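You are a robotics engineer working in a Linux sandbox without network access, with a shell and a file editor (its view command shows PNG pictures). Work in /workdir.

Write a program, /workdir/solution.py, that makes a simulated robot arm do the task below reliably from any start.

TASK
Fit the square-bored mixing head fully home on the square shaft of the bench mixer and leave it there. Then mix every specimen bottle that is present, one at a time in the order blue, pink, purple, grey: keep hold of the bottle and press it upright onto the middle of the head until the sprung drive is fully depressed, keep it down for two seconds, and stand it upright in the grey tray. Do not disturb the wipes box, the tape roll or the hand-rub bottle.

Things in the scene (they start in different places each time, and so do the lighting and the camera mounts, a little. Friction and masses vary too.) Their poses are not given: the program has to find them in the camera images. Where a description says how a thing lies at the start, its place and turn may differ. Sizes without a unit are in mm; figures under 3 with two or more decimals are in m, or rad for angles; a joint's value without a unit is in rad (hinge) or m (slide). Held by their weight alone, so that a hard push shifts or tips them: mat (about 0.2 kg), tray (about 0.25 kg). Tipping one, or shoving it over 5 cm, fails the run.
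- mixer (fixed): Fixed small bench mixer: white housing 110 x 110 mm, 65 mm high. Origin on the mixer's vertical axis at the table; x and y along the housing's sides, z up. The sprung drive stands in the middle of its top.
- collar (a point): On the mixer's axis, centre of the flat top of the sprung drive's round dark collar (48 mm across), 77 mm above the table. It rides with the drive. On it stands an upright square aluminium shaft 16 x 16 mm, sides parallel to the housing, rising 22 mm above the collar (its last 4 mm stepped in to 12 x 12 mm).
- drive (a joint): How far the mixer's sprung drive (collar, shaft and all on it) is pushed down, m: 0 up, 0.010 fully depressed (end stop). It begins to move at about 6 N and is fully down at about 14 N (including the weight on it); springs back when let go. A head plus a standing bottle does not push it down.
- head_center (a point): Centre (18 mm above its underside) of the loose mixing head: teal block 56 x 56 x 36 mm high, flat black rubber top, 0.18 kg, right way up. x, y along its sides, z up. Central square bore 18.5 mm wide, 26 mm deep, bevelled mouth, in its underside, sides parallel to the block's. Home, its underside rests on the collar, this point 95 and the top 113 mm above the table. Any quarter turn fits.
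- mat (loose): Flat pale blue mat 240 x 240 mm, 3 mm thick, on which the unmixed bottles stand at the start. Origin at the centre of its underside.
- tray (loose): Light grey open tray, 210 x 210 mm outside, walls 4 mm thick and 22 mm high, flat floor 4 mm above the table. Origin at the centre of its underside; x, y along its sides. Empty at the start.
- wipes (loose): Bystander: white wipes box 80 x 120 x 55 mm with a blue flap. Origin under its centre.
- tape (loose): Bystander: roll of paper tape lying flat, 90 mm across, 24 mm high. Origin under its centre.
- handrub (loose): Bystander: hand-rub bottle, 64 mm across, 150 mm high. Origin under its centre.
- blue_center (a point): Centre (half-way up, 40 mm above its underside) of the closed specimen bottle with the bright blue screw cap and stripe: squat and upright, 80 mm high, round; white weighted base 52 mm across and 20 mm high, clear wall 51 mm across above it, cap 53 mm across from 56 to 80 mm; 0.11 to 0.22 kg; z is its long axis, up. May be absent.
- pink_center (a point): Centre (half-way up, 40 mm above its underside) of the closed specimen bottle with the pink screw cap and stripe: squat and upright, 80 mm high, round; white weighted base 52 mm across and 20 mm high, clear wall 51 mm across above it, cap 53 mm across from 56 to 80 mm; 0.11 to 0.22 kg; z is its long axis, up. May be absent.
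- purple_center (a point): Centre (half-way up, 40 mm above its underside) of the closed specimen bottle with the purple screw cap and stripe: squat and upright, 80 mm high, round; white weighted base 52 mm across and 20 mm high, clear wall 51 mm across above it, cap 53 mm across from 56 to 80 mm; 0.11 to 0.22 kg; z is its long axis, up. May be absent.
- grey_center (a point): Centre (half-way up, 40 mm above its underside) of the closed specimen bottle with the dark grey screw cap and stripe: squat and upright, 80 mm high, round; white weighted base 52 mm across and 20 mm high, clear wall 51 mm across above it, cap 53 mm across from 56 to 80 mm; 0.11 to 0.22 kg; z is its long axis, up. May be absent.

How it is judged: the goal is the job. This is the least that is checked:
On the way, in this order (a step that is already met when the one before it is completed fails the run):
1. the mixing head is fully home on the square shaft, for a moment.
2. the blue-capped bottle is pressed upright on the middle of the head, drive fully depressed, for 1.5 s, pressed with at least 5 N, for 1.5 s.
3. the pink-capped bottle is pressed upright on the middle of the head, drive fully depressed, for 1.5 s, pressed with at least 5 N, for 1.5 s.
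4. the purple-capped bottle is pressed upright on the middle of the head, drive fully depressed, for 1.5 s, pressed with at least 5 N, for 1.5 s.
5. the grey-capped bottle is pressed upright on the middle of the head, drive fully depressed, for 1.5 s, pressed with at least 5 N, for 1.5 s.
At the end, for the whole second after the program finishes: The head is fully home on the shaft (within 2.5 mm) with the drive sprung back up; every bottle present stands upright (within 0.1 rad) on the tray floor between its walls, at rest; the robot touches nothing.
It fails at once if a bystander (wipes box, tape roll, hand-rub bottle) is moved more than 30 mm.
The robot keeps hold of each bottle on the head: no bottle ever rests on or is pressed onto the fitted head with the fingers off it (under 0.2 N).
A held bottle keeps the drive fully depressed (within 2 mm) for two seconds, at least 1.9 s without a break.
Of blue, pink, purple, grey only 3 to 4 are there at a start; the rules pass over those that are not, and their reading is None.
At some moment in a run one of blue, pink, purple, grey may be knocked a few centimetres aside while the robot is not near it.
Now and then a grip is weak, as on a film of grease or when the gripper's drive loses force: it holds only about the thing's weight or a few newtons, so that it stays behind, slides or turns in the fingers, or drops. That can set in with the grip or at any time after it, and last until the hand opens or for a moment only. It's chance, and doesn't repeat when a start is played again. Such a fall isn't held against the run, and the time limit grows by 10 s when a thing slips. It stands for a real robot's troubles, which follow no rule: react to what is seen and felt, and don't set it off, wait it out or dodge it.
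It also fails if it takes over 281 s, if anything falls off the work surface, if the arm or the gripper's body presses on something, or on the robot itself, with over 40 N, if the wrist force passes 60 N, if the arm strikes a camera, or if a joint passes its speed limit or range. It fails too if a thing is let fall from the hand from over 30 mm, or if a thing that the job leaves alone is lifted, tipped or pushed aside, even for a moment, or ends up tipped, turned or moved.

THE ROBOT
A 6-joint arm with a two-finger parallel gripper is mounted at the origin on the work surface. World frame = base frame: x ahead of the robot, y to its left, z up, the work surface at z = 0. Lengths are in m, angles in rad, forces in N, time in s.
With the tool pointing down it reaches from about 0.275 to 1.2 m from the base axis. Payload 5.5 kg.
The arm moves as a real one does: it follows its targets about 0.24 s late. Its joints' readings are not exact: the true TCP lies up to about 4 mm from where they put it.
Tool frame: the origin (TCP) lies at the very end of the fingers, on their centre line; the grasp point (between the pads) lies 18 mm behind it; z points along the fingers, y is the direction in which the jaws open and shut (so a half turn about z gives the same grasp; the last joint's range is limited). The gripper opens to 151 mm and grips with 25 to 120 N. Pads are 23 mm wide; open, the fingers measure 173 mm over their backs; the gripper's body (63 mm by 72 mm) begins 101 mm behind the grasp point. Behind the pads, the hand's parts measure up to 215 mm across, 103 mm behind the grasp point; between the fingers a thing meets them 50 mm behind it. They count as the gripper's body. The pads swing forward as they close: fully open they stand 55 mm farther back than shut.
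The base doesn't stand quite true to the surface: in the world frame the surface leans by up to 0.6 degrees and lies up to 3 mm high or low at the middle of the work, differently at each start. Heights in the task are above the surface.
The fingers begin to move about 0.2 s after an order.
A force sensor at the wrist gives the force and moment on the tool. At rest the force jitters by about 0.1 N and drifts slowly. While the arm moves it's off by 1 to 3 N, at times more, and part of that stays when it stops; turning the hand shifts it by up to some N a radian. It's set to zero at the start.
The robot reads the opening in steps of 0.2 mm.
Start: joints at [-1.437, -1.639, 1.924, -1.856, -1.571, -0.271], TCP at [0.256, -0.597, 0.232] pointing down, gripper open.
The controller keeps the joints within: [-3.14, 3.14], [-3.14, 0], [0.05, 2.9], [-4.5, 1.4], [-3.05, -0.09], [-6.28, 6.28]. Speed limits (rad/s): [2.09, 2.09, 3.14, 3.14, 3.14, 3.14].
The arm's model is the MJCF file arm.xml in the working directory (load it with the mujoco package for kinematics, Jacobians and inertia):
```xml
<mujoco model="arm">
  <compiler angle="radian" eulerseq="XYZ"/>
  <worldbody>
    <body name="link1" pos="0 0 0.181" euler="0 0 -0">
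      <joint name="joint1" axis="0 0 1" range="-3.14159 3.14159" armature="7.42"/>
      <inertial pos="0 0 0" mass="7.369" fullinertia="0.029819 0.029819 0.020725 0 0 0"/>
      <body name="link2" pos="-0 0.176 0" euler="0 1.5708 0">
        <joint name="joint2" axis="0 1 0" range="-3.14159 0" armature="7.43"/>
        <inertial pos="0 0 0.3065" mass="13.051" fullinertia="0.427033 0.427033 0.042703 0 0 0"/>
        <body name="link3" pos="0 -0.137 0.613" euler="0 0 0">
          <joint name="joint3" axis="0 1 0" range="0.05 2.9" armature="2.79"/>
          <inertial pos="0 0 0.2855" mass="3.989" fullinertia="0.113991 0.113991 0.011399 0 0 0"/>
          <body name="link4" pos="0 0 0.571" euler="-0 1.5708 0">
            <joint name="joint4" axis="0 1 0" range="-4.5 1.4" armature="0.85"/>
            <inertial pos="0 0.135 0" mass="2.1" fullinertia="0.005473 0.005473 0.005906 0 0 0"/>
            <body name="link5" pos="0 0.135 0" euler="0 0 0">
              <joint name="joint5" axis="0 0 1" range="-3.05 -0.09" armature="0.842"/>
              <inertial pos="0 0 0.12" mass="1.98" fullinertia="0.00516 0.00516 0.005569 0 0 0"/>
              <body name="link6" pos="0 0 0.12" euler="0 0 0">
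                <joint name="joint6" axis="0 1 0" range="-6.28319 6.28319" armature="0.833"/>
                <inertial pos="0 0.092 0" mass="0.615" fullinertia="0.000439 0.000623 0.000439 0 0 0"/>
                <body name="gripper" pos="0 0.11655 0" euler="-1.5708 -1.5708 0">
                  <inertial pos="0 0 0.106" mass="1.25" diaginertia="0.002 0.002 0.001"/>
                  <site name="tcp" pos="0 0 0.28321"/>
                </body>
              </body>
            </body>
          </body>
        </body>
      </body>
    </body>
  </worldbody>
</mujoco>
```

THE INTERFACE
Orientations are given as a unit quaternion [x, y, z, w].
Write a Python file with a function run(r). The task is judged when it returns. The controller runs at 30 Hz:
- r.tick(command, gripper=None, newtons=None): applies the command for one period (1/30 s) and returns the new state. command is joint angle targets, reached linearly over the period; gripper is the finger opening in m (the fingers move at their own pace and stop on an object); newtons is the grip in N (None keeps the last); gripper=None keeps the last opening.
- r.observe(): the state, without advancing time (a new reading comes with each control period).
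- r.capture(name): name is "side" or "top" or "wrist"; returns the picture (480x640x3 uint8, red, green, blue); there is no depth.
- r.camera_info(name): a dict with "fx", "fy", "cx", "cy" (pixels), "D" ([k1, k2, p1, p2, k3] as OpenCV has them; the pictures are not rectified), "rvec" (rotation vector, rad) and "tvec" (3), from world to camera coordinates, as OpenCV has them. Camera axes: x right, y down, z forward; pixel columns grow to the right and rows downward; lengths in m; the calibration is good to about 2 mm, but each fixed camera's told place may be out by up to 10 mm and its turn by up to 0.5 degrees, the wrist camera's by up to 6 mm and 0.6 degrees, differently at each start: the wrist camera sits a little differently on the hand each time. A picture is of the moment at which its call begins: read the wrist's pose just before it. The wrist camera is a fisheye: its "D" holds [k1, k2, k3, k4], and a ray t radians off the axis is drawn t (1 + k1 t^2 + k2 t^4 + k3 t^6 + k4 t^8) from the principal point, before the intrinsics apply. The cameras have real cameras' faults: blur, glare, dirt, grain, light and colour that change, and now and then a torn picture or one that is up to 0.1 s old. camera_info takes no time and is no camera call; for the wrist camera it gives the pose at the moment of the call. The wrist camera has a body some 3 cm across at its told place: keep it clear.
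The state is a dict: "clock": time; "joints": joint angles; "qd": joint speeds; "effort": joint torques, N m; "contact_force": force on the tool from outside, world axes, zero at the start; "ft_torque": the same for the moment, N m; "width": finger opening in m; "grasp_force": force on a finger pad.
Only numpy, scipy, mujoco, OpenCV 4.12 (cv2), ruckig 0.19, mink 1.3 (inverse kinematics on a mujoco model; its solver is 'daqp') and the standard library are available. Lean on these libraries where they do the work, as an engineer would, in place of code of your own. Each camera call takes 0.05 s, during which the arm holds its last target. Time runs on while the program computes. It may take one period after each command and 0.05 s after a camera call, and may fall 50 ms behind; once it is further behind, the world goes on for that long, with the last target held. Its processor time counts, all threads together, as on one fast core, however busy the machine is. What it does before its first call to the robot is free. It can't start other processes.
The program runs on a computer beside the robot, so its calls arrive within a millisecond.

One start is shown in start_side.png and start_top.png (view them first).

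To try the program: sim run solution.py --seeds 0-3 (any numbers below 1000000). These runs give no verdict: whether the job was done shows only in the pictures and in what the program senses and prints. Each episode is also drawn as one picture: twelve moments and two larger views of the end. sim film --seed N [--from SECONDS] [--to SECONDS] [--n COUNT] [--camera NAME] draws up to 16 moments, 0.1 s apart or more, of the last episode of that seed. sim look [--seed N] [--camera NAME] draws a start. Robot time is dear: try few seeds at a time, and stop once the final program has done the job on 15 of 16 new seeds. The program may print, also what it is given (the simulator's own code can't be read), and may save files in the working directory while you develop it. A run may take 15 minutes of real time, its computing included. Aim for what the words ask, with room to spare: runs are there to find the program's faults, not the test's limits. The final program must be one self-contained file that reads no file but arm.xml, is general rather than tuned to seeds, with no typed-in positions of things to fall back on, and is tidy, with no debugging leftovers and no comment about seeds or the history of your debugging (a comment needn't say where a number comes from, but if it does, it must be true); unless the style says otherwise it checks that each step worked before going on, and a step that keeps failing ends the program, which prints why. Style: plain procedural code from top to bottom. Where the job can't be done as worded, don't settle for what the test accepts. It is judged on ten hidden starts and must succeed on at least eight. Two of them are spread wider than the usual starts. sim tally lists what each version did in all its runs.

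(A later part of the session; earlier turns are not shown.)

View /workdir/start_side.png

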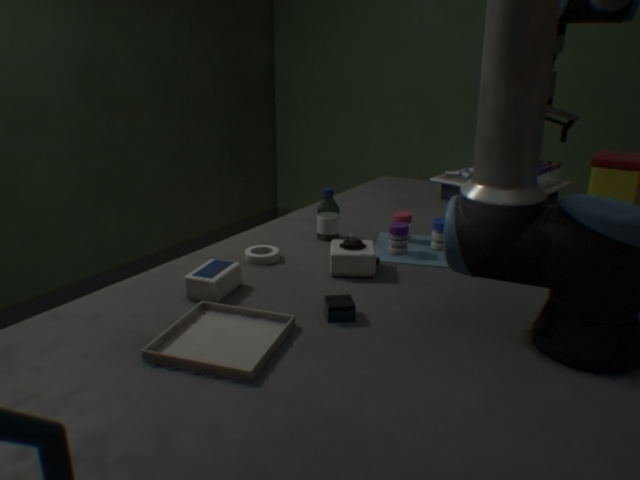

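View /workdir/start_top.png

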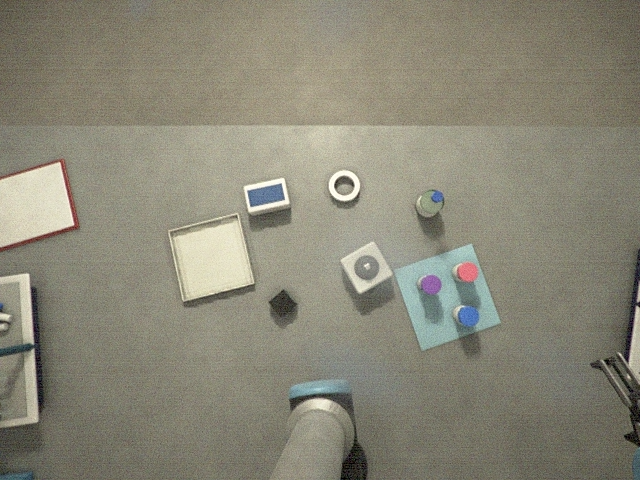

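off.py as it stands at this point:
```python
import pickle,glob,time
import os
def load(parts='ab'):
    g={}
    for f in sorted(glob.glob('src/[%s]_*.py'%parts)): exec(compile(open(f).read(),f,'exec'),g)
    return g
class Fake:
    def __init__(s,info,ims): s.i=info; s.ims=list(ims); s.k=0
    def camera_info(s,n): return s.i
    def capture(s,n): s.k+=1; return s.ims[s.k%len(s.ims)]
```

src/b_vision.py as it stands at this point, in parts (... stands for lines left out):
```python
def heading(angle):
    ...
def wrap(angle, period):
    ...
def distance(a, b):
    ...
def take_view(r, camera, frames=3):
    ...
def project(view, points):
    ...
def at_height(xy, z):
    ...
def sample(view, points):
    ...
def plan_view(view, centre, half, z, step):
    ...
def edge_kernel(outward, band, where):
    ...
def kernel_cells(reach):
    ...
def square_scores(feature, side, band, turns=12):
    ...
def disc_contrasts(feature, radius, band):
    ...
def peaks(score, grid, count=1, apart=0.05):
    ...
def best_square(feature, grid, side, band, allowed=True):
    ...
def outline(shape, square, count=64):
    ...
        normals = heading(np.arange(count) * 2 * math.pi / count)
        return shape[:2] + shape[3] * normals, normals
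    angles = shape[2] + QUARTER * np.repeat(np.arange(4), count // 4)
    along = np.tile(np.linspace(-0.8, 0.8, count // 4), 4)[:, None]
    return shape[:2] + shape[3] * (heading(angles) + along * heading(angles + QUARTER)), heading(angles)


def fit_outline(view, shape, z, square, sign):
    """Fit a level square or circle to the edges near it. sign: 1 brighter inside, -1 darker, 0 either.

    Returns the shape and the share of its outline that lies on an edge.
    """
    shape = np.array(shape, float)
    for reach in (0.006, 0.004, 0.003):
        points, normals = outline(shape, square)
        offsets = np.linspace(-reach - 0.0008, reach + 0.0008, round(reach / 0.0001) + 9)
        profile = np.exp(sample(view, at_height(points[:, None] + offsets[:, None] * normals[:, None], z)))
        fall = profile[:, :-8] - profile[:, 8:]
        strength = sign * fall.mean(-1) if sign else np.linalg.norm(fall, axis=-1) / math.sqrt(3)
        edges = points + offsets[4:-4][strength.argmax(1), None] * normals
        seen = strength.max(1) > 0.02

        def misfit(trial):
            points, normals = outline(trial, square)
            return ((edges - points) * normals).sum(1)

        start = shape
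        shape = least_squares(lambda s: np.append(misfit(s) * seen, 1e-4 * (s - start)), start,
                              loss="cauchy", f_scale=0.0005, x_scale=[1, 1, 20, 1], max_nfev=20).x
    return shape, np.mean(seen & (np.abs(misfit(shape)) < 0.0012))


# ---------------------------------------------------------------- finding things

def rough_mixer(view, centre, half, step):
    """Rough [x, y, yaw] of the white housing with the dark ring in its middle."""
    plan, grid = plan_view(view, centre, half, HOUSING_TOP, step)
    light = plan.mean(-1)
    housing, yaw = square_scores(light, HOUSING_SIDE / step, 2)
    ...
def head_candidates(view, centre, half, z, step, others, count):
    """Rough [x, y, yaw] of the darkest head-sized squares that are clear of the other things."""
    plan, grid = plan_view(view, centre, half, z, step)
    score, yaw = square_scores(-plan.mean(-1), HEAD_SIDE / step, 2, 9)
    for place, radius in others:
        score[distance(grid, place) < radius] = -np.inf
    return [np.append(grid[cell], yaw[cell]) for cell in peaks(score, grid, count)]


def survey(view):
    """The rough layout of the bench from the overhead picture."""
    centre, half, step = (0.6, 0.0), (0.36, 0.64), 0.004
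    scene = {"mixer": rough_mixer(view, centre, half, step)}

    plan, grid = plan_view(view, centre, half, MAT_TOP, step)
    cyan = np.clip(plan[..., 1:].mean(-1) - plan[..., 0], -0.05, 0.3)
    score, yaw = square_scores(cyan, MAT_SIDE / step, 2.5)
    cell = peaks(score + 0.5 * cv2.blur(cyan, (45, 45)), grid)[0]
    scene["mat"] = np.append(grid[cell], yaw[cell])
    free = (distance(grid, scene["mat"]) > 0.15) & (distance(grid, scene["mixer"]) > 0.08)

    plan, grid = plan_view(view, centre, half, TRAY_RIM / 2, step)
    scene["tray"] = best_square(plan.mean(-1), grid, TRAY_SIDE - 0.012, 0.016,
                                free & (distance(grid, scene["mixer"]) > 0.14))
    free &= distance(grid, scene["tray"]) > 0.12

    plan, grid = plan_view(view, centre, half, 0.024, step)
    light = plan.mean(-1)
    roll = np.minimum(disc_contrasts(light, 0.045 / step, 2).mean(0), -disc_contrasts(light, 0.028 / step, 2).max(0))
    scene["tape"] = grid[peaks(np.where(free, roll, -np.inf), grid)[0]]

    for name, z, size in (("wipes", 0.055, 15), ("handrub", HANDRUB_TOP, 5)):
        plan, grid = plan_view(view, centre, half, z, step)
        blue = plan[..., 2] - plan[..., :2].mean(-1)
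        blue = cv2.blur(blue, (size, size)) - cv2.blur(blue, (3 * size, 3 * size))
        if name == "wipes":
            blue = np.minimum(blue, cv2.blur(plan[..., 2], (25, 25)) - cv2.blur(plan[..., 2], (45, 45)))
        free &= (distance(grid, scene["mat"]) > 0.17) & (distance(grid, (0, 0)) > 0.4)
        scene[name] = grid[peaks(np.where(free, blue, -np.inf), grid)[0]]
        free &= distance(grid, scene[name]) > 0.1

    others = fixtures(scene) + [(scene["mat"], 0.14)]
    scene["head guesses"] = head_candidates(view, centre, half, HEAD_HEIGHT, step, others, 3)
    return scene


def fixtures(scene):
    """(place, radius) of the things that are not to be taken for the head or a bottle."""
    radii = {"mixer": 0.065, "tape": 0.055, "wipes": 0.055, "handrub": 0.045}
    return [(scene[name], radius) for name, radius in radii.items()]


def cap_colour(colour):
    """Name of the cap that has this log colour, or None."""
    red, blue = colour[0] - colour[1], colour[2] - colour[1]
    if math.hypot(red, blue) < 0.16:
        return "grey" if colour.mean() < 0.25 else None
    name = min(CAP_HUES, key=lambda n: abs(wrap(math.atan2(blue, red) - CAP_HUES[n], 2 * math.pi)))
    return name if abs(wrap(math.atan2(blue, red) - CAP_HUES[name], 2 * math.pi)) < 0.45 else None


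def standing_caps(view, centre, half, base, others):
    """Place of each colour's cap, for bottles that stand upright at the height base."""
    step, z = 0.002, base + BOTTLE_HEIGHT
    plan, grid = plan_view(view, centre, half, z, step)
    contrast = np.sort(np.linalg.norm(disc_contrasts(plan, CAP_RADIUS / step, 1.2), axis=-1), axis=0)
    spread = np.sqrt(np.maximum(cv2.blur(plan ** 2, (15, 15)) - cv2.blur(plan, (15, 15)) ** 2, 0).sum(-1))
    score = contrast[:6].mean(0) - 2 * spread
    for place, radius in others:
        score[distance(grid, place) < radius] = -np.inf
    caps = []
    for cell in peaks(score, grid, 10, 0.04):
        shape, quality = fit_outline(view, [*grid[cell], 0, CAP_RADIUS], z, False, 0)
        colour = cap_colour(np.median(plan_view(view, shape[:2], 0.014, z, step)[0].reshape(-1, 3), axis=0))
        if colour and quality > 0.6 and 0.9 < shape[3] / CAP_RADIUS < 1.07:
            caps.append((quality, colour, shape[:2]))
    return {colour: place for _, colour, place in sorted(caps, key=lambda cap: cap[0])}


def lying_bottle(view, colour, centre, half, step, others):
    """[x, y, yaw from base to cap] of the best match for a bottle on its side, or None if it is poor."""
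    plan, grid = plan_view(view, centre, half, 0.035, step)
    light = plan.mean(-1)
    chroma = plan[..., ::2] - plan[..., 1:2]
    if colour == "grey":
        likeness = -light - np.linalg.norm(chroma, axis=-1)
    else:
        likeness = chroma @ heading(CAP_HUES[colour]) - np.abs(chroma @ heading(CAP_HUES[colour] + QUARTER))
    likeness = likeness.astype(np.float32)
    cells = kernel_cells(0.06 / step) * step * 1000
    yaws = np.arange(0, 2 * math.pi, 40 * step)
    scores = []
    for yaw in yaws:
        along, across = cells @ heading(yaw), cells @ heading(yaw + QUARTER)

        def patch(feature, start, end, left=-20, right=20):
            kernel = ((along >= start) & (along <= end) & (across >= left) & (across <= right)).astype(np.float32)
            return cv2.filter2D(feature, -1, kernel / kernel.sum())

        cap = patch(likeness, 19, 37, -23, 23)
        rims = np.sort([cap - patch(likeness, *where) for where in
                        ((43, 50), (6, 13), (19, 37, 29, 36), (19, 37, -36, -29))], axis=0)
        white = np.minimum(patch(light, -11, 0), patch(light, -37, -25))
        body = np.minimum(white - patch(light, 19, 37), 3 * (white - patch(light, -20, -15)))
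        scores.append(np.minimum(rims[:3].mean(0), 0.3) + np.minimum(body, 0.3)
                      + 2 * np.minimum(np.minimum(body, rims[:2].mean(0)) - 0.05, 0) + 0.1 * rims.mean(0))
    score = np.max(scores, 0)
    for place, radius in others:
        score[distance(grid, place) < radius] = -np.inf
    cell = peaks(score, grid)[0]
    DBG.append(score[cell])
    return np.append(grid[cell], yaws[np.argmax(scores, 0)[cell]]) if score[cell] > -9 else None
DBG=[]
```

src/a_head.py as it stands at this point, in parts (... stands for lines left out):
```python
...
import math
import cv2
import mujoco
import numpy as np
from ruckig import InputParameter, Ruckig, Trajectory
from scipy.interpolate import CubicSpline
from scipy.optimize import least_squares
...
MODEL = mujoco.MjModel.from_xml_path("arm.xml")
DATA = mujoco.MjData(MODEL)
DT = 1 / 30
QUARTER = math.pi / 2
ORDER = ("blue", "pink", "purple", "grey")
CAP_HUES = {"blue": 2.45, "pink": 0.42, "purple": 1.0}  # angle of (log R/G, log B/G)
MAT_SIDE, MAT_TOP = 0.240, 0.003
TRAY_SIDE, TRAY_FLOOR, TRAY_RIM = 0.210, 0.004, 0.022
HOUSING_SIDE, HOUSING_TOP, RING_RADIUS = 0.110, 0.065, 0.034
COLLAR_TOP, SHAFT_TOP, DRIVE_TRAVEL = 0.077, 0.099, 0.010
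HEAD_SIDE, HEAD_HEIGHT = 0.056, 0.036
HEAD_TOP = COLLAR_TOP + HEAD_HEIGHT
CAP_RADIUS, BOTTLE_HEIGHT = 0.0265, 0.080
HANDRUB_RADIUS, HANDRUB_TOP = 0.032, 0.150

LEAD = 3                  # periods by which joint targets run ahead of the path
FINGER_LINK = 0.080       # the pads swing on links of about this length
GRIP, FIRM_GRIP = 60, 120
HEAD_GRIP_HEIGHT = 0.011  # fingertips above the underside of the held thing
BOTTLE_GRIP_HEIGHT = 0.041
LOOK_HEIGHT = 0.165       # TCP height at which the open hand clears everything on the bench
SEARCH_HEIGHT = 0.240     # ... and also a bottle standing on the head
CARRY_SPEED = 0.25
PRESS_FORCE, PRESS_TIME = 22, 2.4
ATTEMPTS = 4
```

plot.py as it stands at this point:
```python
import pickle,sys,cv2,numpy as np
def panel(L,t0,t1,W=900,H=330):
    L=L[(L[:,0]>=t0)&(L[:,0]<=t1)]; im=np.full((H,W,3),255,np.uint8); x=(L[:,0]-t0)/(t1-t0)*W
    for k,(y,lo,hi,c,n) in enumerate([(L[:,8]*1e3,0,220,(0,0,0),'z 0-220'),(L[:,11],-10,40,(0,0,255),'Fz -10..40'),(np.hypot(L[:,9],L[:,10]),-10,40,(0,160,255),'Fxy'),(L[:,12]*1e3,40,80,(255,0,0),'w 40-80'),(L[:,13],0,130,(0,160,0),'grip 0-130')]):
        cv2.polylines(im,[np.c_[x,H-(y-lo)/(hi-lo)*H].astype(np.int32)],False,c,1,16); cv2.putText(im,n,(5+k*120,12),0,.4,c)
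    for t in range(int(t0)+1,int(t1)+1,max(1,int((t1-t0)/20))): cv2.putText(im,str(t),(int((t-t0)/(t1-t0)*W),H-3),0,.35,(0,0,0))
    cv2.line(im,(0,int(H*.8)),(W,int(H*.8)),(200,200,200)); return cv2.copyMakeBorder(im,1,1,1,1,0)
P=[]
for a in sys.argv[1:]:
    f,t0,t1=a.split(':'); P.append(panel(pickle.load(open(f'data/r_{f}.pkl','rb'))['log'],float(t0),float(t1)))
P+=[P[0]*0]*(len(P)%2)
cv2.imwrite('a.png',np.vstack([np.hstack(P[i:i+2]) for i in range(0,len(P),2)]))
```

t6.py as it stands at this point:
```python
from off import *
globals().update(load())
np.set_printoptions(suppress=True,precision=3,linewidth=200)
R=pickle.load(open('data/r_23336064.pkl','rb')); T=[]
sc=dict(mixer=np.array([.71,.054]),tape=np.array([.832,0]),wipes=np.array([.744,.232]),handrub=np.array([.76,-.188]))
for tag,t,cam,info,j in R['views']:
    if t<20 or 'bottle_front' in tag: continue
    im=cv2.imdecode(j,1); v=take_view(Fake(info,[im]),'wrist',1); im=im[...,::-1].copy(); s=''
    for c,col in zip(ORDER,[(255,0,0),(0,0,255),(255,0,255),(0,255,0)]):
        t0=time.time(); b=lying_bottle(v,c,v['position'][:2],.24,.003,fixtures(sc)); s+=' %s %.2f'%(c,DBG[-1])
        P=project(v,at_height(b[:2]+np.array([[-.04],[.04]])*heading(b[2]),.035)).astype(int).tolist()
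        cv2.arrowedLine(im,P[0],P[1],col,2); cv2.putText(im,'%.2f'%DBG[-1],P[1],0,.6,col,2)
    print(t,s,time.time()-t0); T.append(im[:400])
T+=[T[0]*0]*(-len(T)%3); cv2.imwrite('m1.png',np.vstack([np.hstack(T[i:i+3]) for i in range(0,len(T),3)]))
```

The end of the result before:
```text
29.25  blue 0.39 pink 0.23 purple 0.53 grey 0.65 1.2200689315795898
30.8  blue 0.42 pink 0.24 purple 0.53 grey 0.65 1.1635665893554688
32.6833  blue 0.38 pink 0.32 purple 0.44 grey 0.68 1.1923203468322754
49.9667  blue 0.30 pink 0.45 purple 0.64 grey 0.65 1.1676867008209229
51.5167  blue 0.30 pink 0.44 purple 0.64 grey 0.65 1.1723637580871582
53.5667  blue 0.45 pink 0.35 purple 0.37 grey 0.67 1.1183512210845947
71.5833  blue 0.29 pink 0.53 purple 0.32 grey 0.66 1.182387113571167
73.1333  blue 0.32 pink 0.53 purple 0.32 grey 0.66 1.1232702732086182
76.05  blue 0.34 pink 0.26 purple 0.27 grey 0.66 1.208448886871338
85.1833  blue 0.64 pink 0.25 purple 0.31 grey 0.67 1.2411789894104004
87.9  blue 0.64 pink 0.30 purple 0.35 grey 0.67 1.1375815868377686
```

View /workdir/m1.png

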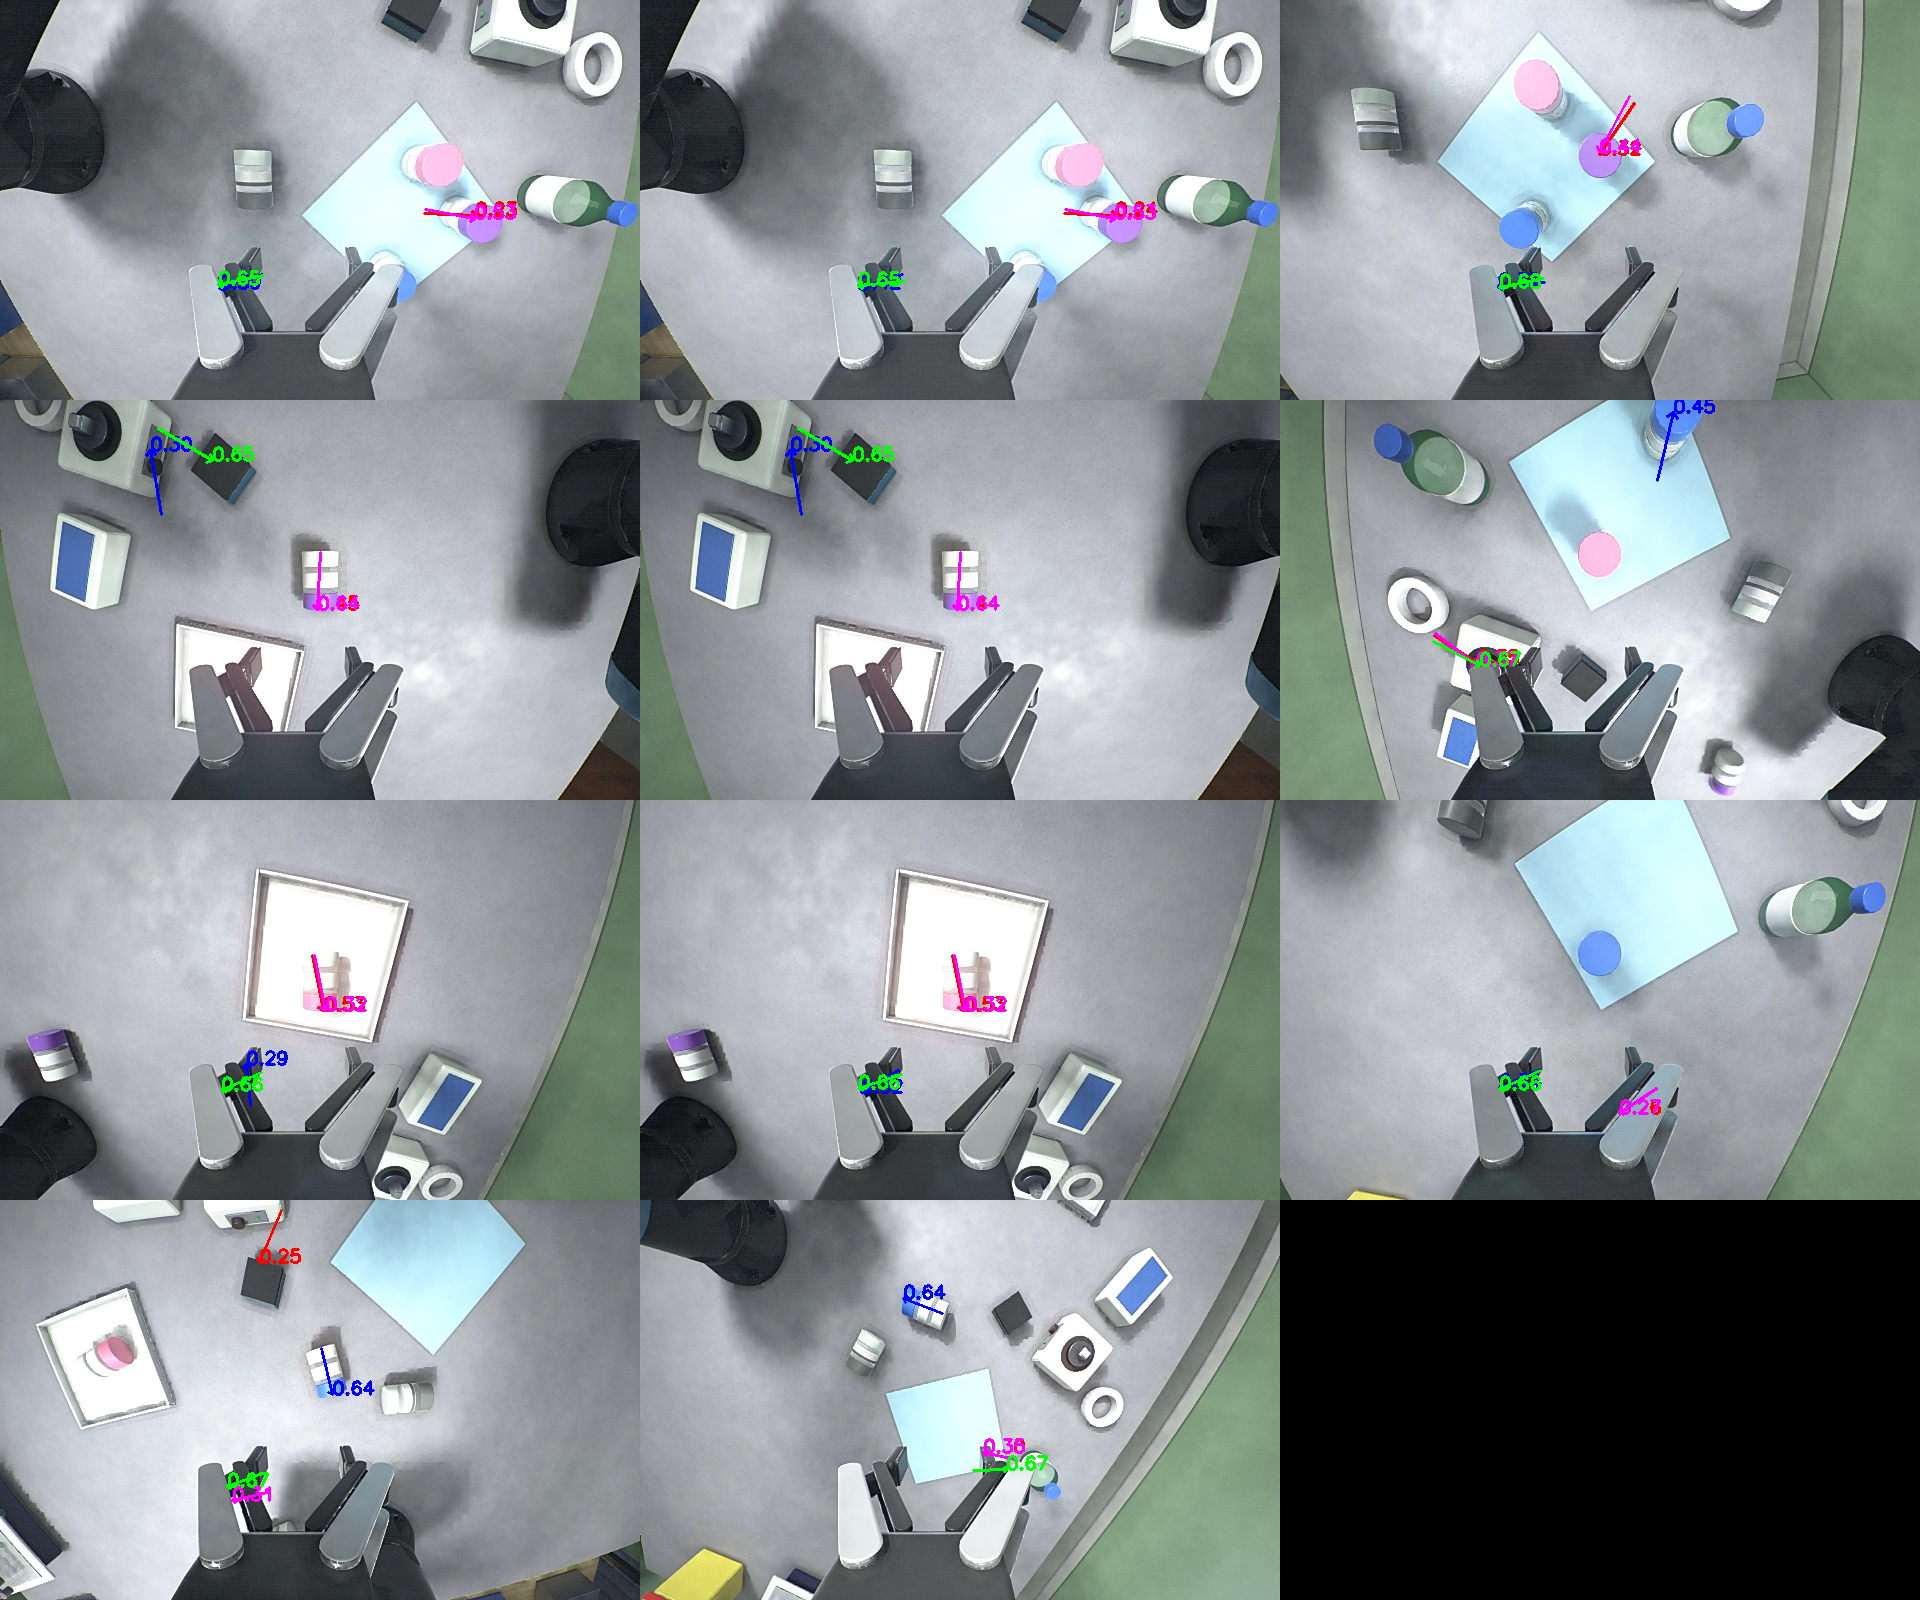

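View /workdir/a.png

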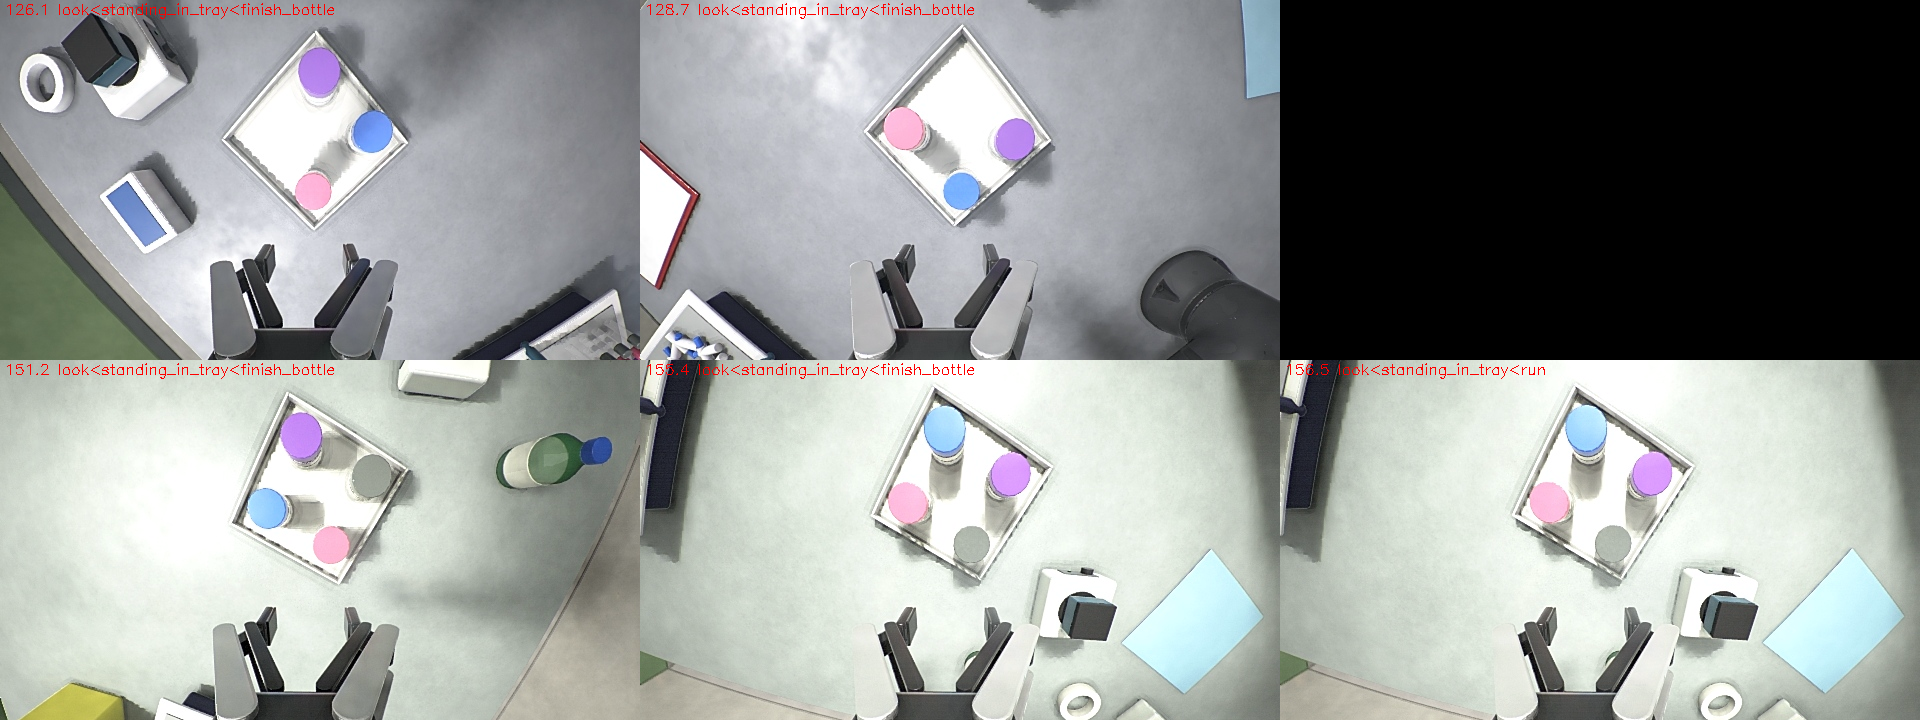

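```bash
cd /workdir; python - <<'E'
s=open('src/b_vision.py').read()
a=s.index('def fit_outline'); b=s.index('# ---------------------------------------------------------------- finding')
s=s[:a]+'''def fit_outline(view, shape, z, square, sign, depth=0.0):
    """Fit a level square or circle to the edges near it; returns it and the share of it that lies on an edge.

    sign is 1 for brighter inside, -1 for darker, 0 for either. With a depth, the thing's sides look
    like its top, so that where they face the camera its outline is their lower edge.
    """
    shape = np.array(shape, float)
    for reach in (0.006, 0.004, 0.003):
        points, normals = outline(shape, square)
        facing = ((view["position"][:2] - points) * normals).sum(1) > 0
        offsets = np.linspace(-reach - 0.0008, reach + 0.0008, round(reach / 0.0001) + 9)
        probes = at_height(points[:, None] + offsets[:, None] * normals[:, None], z)
        probes[facing, :, 2] -= depth
        profile = np.exp(sample(view, probes))
        fall = profile[:, :-8] - profile[:, 8:]
        strength = sign * fall.mean(-1) if sign else np.linalg.norm(fall, axis=-1) / math.sqrt(3)
        edges = points + offsets[4:-4][strength.argmax(1), None] * normals
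        seen = strength.max(1) > 0.02

        def misfit(trial):
            points, normals = outline(trial, square)
            return ((edges - points) * normals).sum(1)

        start = shape
        shape = least_squares(lambda s: np.append(misfit(s) * seen, 1e-4 * (s - start)), start,
                              loss="cauchy", f_scale=0.0005, x_scale=[1, 1, 20, 1], max_nfev=20).x
    return shape, np.mean(seen & (np.abs(misfit(shape)) < 0.0012))


'''+s[b:]
s=s.replace("""        shape, quality = fit_outline(view, [*grid[cell], 0, CAP_RADIUS], z, False, 0)
""","""        shape, quality = max((fit_outline(view, [*grid[cell], 0, CAP_RADIUS], z, False, 0, depth)
                              for depth in (0, CAP_HEIGHT)), key=lambda fit: fit[1])
""")
s=s.replace("""    for place, radius in others:
        score[distance(grid, place) < radius] = -np.inf
    caps = []
    for cell in peaks(score, grid, 10, 0.04):""","""    score[covered(view, grid, z, others) | (project(view, at_height(grid, z))[..., 1] > FINGER_ROW)] = -np.inf
    caps = []
    for cell in peaks(score, grid, 8, 0.04):""")
s=s.replace("""    for place, radius in others:
        score[distance(grid, place) < radius] = -np.inf
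    return [np""","""    score[covered(view, grid, z, others)] = -np.inf
    return [np""")
a=s.index('def fixtures'); b=s.index('def cap_colour')
s=s[:a]+'''def fixtures(scene):
    """(place, radius, height) of the things that are not to be taken for the head or a bottle."""
    return [(scene["mixer"], 0.055, HOUSING_TOP), (scene["mixer"], 0.04, HEAD_TOP), (scene["tape"], 0.045, 0.024),
            (scene["wipes"], 0.05, 0.055), (scene["handrub"], 0.04, 0.1), (scene["handrub"], 0.03, HANDRUB_TOP)]


def covered(view, grid, z, things):
    """The cells of a plan view at height z that show the top of one of the things or lie within it."""
    mask = np.zeros(grid.shape[:2], bool)
    eye = view["position"]
    for place, radius, top in things:
        scale = (eye[2] - z) / (eye[2] - top)
        mask |= distance(grid, place) < radius
        if top > z:
            mask |= distance(grid, eye[:2] + scale * (place[:2] - eye[:2])) < scale * radius
    return mask


'''+s[b:]
s=s.replace('[(scene["mat"], 0.14)]','[(scene["mat"], 0.14, MAT_TOP)]')
a=s.index('def lying_bottle')
s=s[:a]+'''def lying_bottle(view, colour, centre, half, step, others):
    """[x, y, yaw from base to cap] of the best match for a bottle on its side, or None if it is poor.

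    The pattern, in mm along the bottle from its centre: white base, clear gap, white label, cap.
    """
    z = 0.035
    plan, grid = plan_view(view, centre, half, z, step)
    light = plan.mean(-1)
    chroma = plan[..., ::2] - plan[..., 1:2]
    if colour == "grey":
        likeness = -light - 2 * np.linalg.norm(chroma, axis=-1)
    else:
        likeness = chroma @ heading(CAP_HUES[colour]) - 2 * np.abs(chroma @ heading(CAP_HUES[colour] + QUARTER))
    hidden = covered(view, grid, z, others) | (project(view, at_height(grid, z))[..., 1] > FINGER_ROW)
    cells = kernel_cells(0.06 / step) * step * 1000
    yaws = np.arange(0, 2 * math.pi, 50 * step)
    scores = []
    for yaw in yaws:
        along, across = cells @ heading(yaw), cells @ heading(yaw + QUARTER)

        def patch(feature, start, end, left=-18, right=18):
            kernel = ((along >= start) & (along <= end) & (across >= left) & (across <= right)).astype(np.float32)
            return cv2.filter2D(feature.astype(np.float32), -1, kernel / kernel.sum())

        cap, label, base = patch(likeness, 18, 38, -24, 24), patch(light, -12, 0), patch(light, -38, -24)
        rims = np.sort([cap - patch(likeness, *where) for where in
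                        ((42, 48), (6, 14), (18, 38, 28, 34), (18, 38, -34, -28))], axis=0)
        gap = patch(light, -20, -15)
        cues = [rims[:3].mean(0), np.minimum(label, base) - patch(light, 18, 38),
                3 * (label - gap), 3 * (base - gap), cap + 1 if colour == "grey" else cap]
        cues = np.tanh(np.array(cues) / 0.25)
        scores.append(np.where(patch(hidden, 0, 38) > 0.3, -1, (cues.mean(0) + cues.min(0)) / 2))
    score = np.max(scores, 0)
    cell = peaks(score, grid)[0]
    DBG.append(score[cell])
    return np.append(grid[cell], yaws[np.argmax(scores, 0)[cell]]) if score[cell] > -9 else None


def fit_tray(view, guess):
    """[x, y, yaw] of the tray's rim in a wrist picture, or the guess if it does not show well."""
    plan, grid = plan_view(view, guess[:2], 0.18, TRAY_RIM / 2, 0.003)
    rough = best_square(plan.mean(-1), grid, TRAY_SIDE - 0.012, 0.012, distance(grid, guess) < 0.04)
    fits = []
    for start in (guess, rough):
        for half in (TRAY_SIDE / 2 - 0.002, TRAY_SIDE / 2 + 0.002):
            start, quality = fit_outline(view, [*start[:3], half], TRAY_RIM, True, 1)
        fits.append((quality - 30 * abs(start[3] - TRAY_SIDE / 2), start[:3]))
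    merit, tray = max(fits, key=lambda fit: fit[0])
    DBG.append((round(merit,2),start[3]))
    return tray if merit > 0.45 else guess
DBG=[]
'''
open('src/b_vision.py','w').write(s)
s=open('src/a_head.py').read()
s=s.replace("CAP_RADIUS, BOTTLE_HEIGHT = 0.0265, 0.080","CAP_RADIUS, CAP_HEIGHT, BOTTLE_HEIGHT = 0.0265, 0.024, 0.080")
s=s.replace("LEAD = 3 ","FINGER_ROW = 245          # the hand fills the wrist picture below this row\nLEAD = 3 ")
open('src/a_head.py','w').write(s)
E
python t6.py; cat > t7.py <<'E'
from off import *
globals().update(load())
np.set_printoptions(suppress=True,precision=4,linewidth=200)
for f,g in [('22932597',[.452,-.364,1.309]),('23008879',[.484,.272,.2618])]:
  R=pickle.load(open(f'data/r_{f}.pkl','rb')); g=np.array(g)
  for tag,t,cam,info,j in R['views']:
    if 'tray' not in tag or 'bottle_front' in tag: continue
    v=take_view(Fake(info,[cv2.imdecode(j,1)]),'wrist',1); t0=time.time()
    print(t,fit_tray(v,g),DBG[-1],standing_caps(v,g[:2],.15,.003,[]),round(time.time()-t0,2))
E
python t7.py
```

View /workdir/m1.png

```text
29.25  blue 0.29 pink 0.39 purple 0.74 grey 0.84 1.0117650032043457
30.8  blue 0.32 pink 0.40 purple 0.74 grey 0.85 1.0070719718933105
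32.6833  blue 0.47 pink 0.31 purple 0.55 grey 0.69 1.0036592483520508
49.9667  blue 0.32 pink 0.28 purple 0.88 grey 0.93 0.9745914936065674
51.5167  blue 0.31 pink 0.28 purple 0.88 grey 0.94 1.0334291458129883
53.5667  blue 0.64 pink 0.32 purple 0.23 grey 0.67 0.9995007514953613
71.5833  blue 0.21 pink 0.74 purple 0.20 grey 0.63 0.9467306137084961
73.1333  blue 0.21 pink 0.73 purple 0.20 grey 0.63 0.9925649166107178
76.05  blue 0.45 pink 0.19 purple 0.18 grey 0.68 0.9622774124145508
85.1833  blue 0.85 pink 0.35 purple 0.31 grey 0.89 1.018972396850586
87.9  blue 0.92 pink 0.27 purple 0.27 grey 0.94 1.0437190532684326
52.025 [ 0.4567 -0.3672  1.3191] (np.float64(0.96), np.float64(0.10836046565109413)) {} 0.67
59.4 [ 0.4576 -0.3671  1.3217] (np.float64(0.97), np.float64(0.1037695914094946)) {'blue': array([ 0.3996, -0.4022])} 0.6
82.3917 [ 0.4569 -0.3676  1.3227] (np.float64(0.96), np.float64(0.10836779681137558)) {'blue': array([ 0.399 , -0.4026])} 0.61
89.875 [ 0.4575 -0.3672  1.3219] (np.float64(0.97), np.float64(0.10619343894515426)) {'blue': array([ 0.3999, -0.4022]), 'pink': array([ 0.4961, -0.4272])} 0.6
112.2 [ 0.457  -0.3677  1.3218] (np.float64(0.96), np.float64(0.1086898449064806)) {'blue': array([ 0.3993, -0.4025]), 'pink': array([ 0.4956, -0.4276])} 0.59
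120.5667 [ 0.4575 -0.3672  1.3218] (np.float64(0.97), np.float64(0.10618161314983197)) {'blue': array([ 0.3997, -0.4021]), 'purple': array([ 0.4238, -0.3062]), 'pink': array([ 0.4962, -0.4272])} 0.57
143.15 [ 0.457  -0.3677  1.3215] (np.float64(0.96), np.float64(0.10833818800933608)) {'blue': array([ 0.3992, -0.4023]), 'purple': array([ 0.4229, -0.3066]), 'pink': array([ 0.4953, -0.4272])} 0.6
151.1917 [ 0.4575 -0.3672  1.3217] (np.float64(0.97), np.float64(0.10753177025659802)) {'blue': array([ 0.3999, -0.4021]), 'grey': array([ 0.5233, -0.3285]), 'purple': array([ 0.4238, -0.3063]), 'pink': array([ 0.4964, -0.4272])} 0.58
155.4167 [ 0.4533 -0.3665  1.3235] (np.float64(0.64), np.float64(0.10801035360283284)) {'blue': array([ 0.3976, -0.3934]), 'pink': array([ 0.4949, -0.4182]), 'grey': array([ 0.5223, -0.3191]), 'purple': array([ 0.4223, -0.2969])} 0.62
156.5083 [ 0.4532 -0.3666  1.3236] (np.float64(0.64), np.float64(0.11075667733384102)) {'pink': array([ 0.4949, -0.4181]), 'blue': array([ 0.3987, -0.3928]), 'purple': array([ 0.4222, -0.2971]), 'grey': array([ 0.5221, -0.3191])} 0.62
55.35 [0.4936 0.28   0.2469] (np.float64(0.93), np.float64(0.10407762395867887)) {} 0.64
63.5833 [0.4832 0.2775 0.2443] (np.float64(0.72), np.float64(0.1041605914103285)) {'blue': array([0.4233, 0.3129])} 0.64
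86.95 [0.4837 0.2775 0.2447] (np.float64(0.71), np.float64(0.10406366781891686)) {'blue': array([0.4237, 0.313 ])} 0.62
94.525 [0.4837 0.2775 0.2443] (np.float64(0.73), np.float64(0.10417481867186908)) {'pink': array([0.5315, 0.3409]), 'blue': array([0.4235, 0.3128])} 0.61
117.5 [0.4837 0.2775 0.2446] (np.float64(0.71), np.float64(0.10411496276665662)) {'blue': array([0.4238, 0.313 ])} 0.6
126.1 [0.4833 0.2775 0.2434] (np.float64(0.73), np.float64(0.10419189676877402)) {'blue': array([0.4231, 0.3127]), 'pink': array([0.531 , 0.3408]), 'purple': array([0.4492, 0.2166])} 0.61
128.6667 [0.4819 0.2756 0.2426] (np.float64(0.69), np.float64(0.10414719134866057)) {'purple': array([0.4479, 0.2153]), 'blue': array([0.4214, 0.3114]), 'pink': array([0.5293, 0.3388])} 0.58
166.2 [0.4815 0.2756 0.2433] (np.float64(0.65), np.float64(0.10411801138035247)) {'pink': array([0.5293, 0.339 ]), 'purple': array([0.4483, 0.215 ]), 'blue': array([0.4218, 0.3108])} 0.58
174.925 [0.4821 0.2756 0.2433] (np.float64(0.69), np.float64(0.1041040176330014)) {'purple': array([0.4482, 0.2152]), 'pink': array([0.5296, 0.339 ]), 'grey': array([0.5549, 0.2427]), 'blue': array([0.4219, 0.3109])} 0.58
176.15 [0.4821 0.2763 0.2428] (np.float64(0.61), np.float64(0.10358411751134983)) {'grey': array([0.555 , 0.2427]), 'purple': array([0.4482, 0.2148]), 'blue': array([0.422, 0.311]), 'pink': array([0.5303, 0.3393])} 0.65
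```

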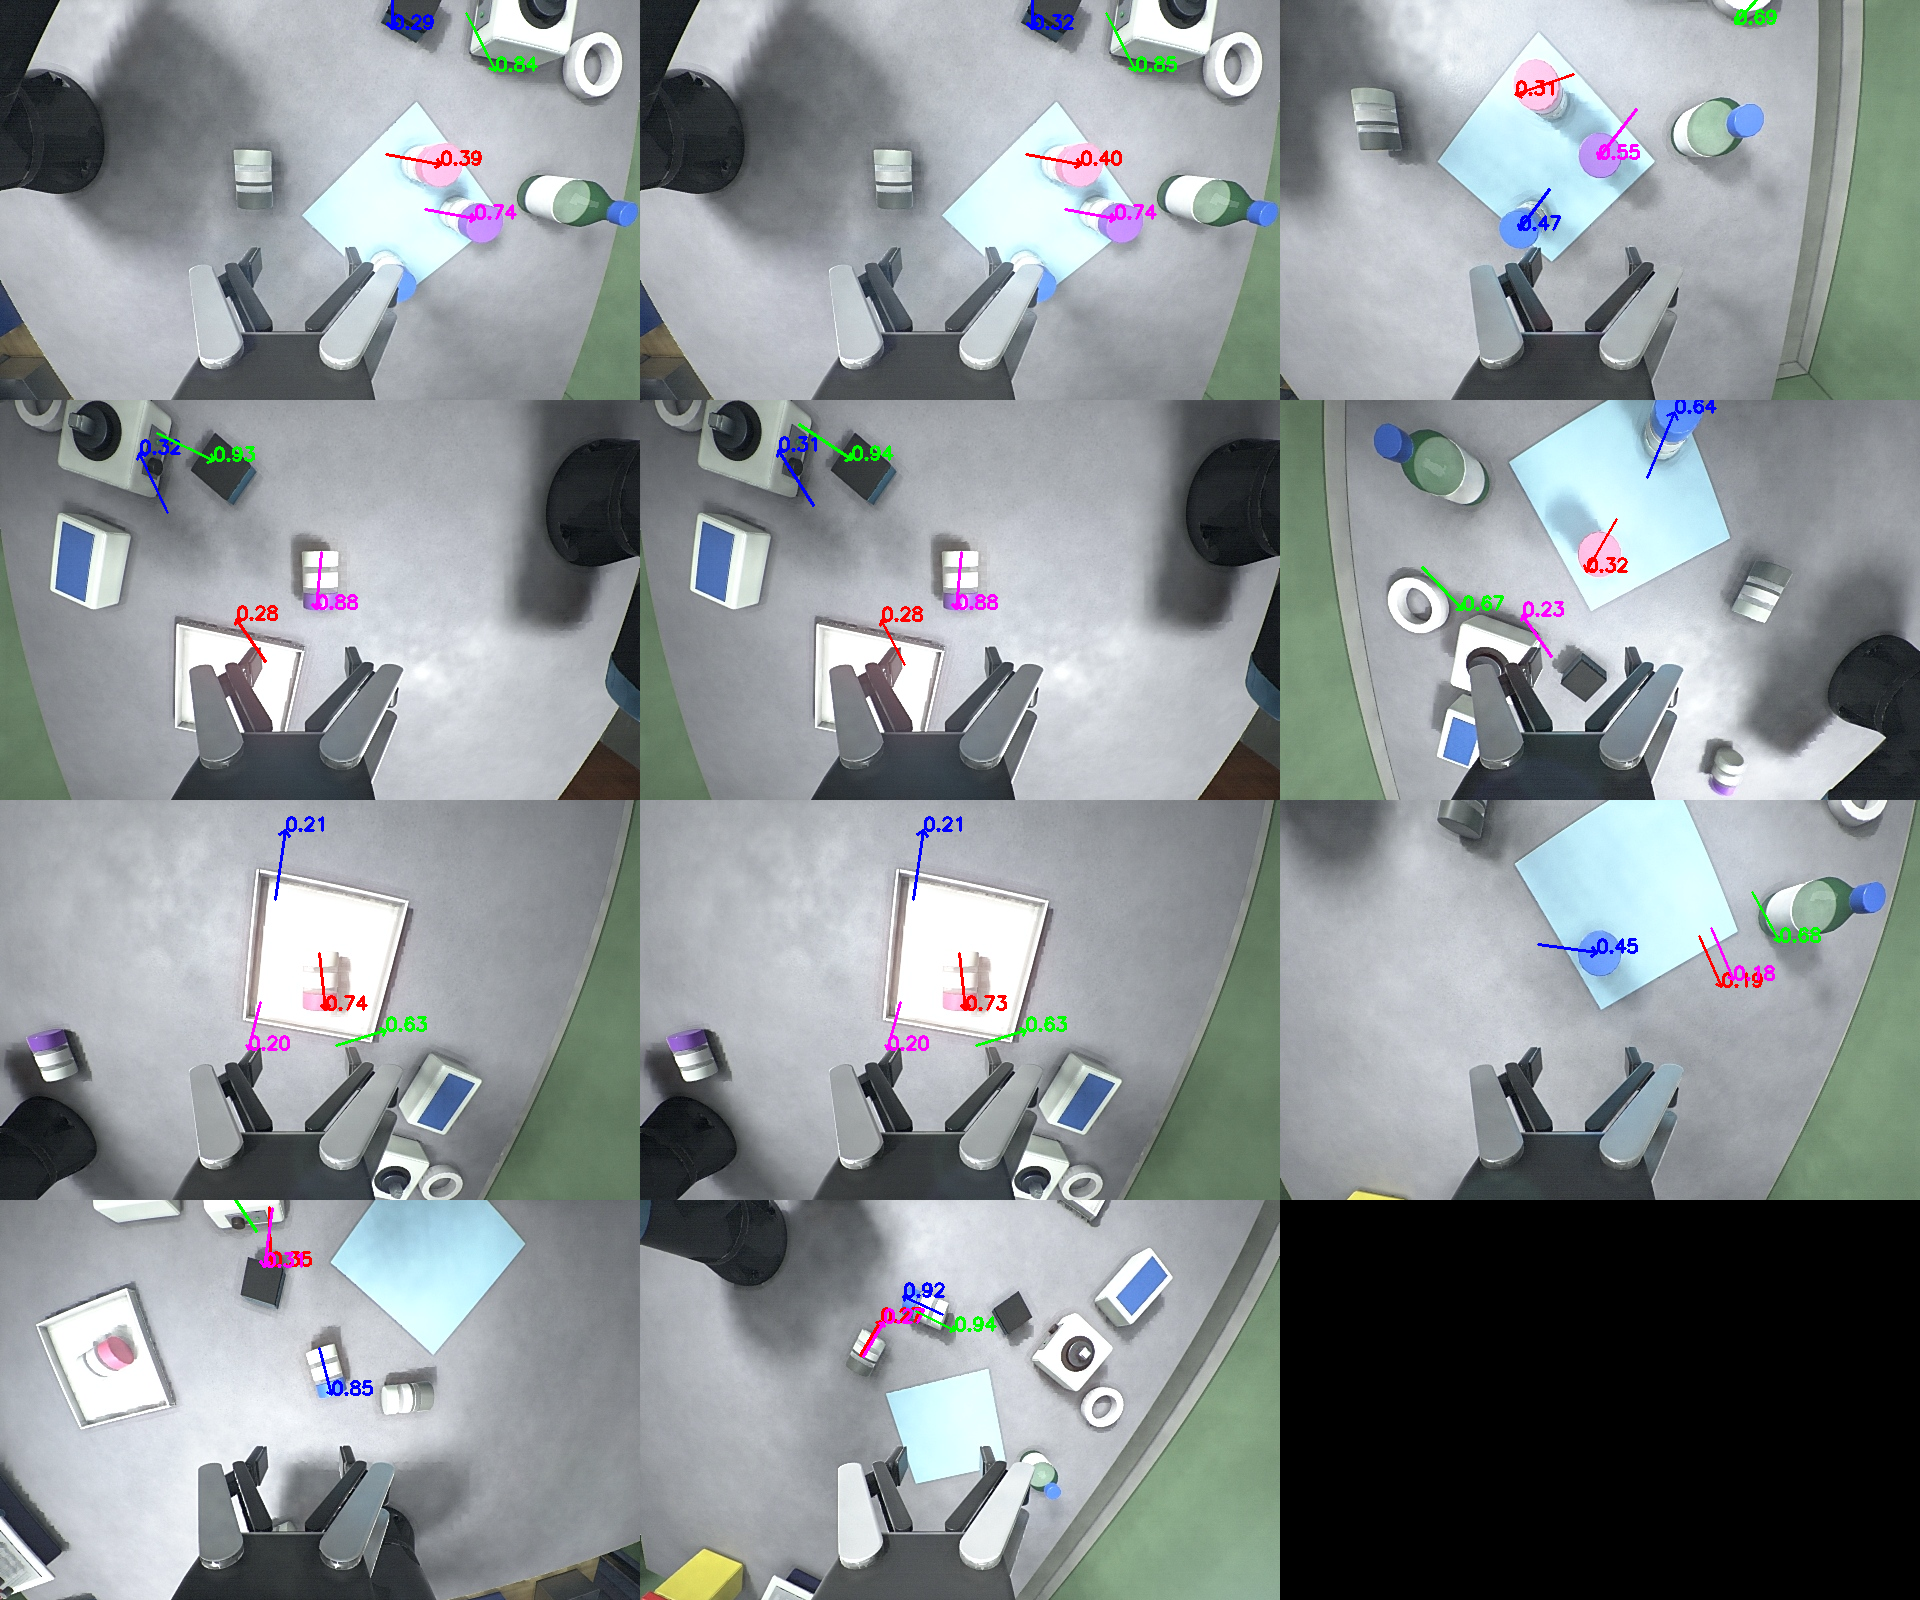

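```bash
cd /workdir; python - <<'E'
from off import *
globals().update(load())
np.set_printoptions(suppress=True,precision=2,linewidth=250)
R=pickle.load(open('data/r_23336064.pkl','rb')); T=[]
for t0,c,xy in [(29.2,'grey',(.315,-.125)),(50,'purple',(.42,.19)),(71.6,'pink',(.53,.38)),(85.2,'blue',(.38,.01)),(85.2,'grey',(.32,-.125)),(87.9,'grey',(.32,-.125))]:
    tag,t,cam,info,j=min(R['views'],key=lambda v:abs(v[1]-t0)); v=take_view(Fake(info,[cv2.imdecode(j,1)]),'wrist',1)
    b=lying_bottle(v,c,xy,.05,.002,[]); print(c,b,DBG[-1])
    u,w=np.meshgrid(np.arange(-.06,.06,.0004),np.arange(-.04,.04,.0004))
    v['image']=cv2.imdecode(j,1); im=sample(v,at_height(b[:2]+u[...,None]*heading(b[2])+w[...,None]*heading(b[2]+QUARTER),.048))[...,::-1].copy()
    for k in range(0,300,25): im[:8,k]=(0,0,255)
    T.append(cv2.resize(im,None,fx=2,fy=2))
cv2.imwrite('a.png',np.vstack([np.hstack(T[:3]),np.hstack(T[3:])]))
E
```

View /workdir/a.png

```text
grey [ 0.35 -0.09  5.2 ] 0.78350365
purple [0.42 0.2  1.6 ] 0.8670068
pink [0.53 0.38 5.  ] 0.74538374
blue [0.4  0.01 3.1 ] 0.84584093
grey [ 0.33 -0.12  4.8 ] 0.79386926
grey [ 0.32 -0.1   1.2 ] 0.7452338
```

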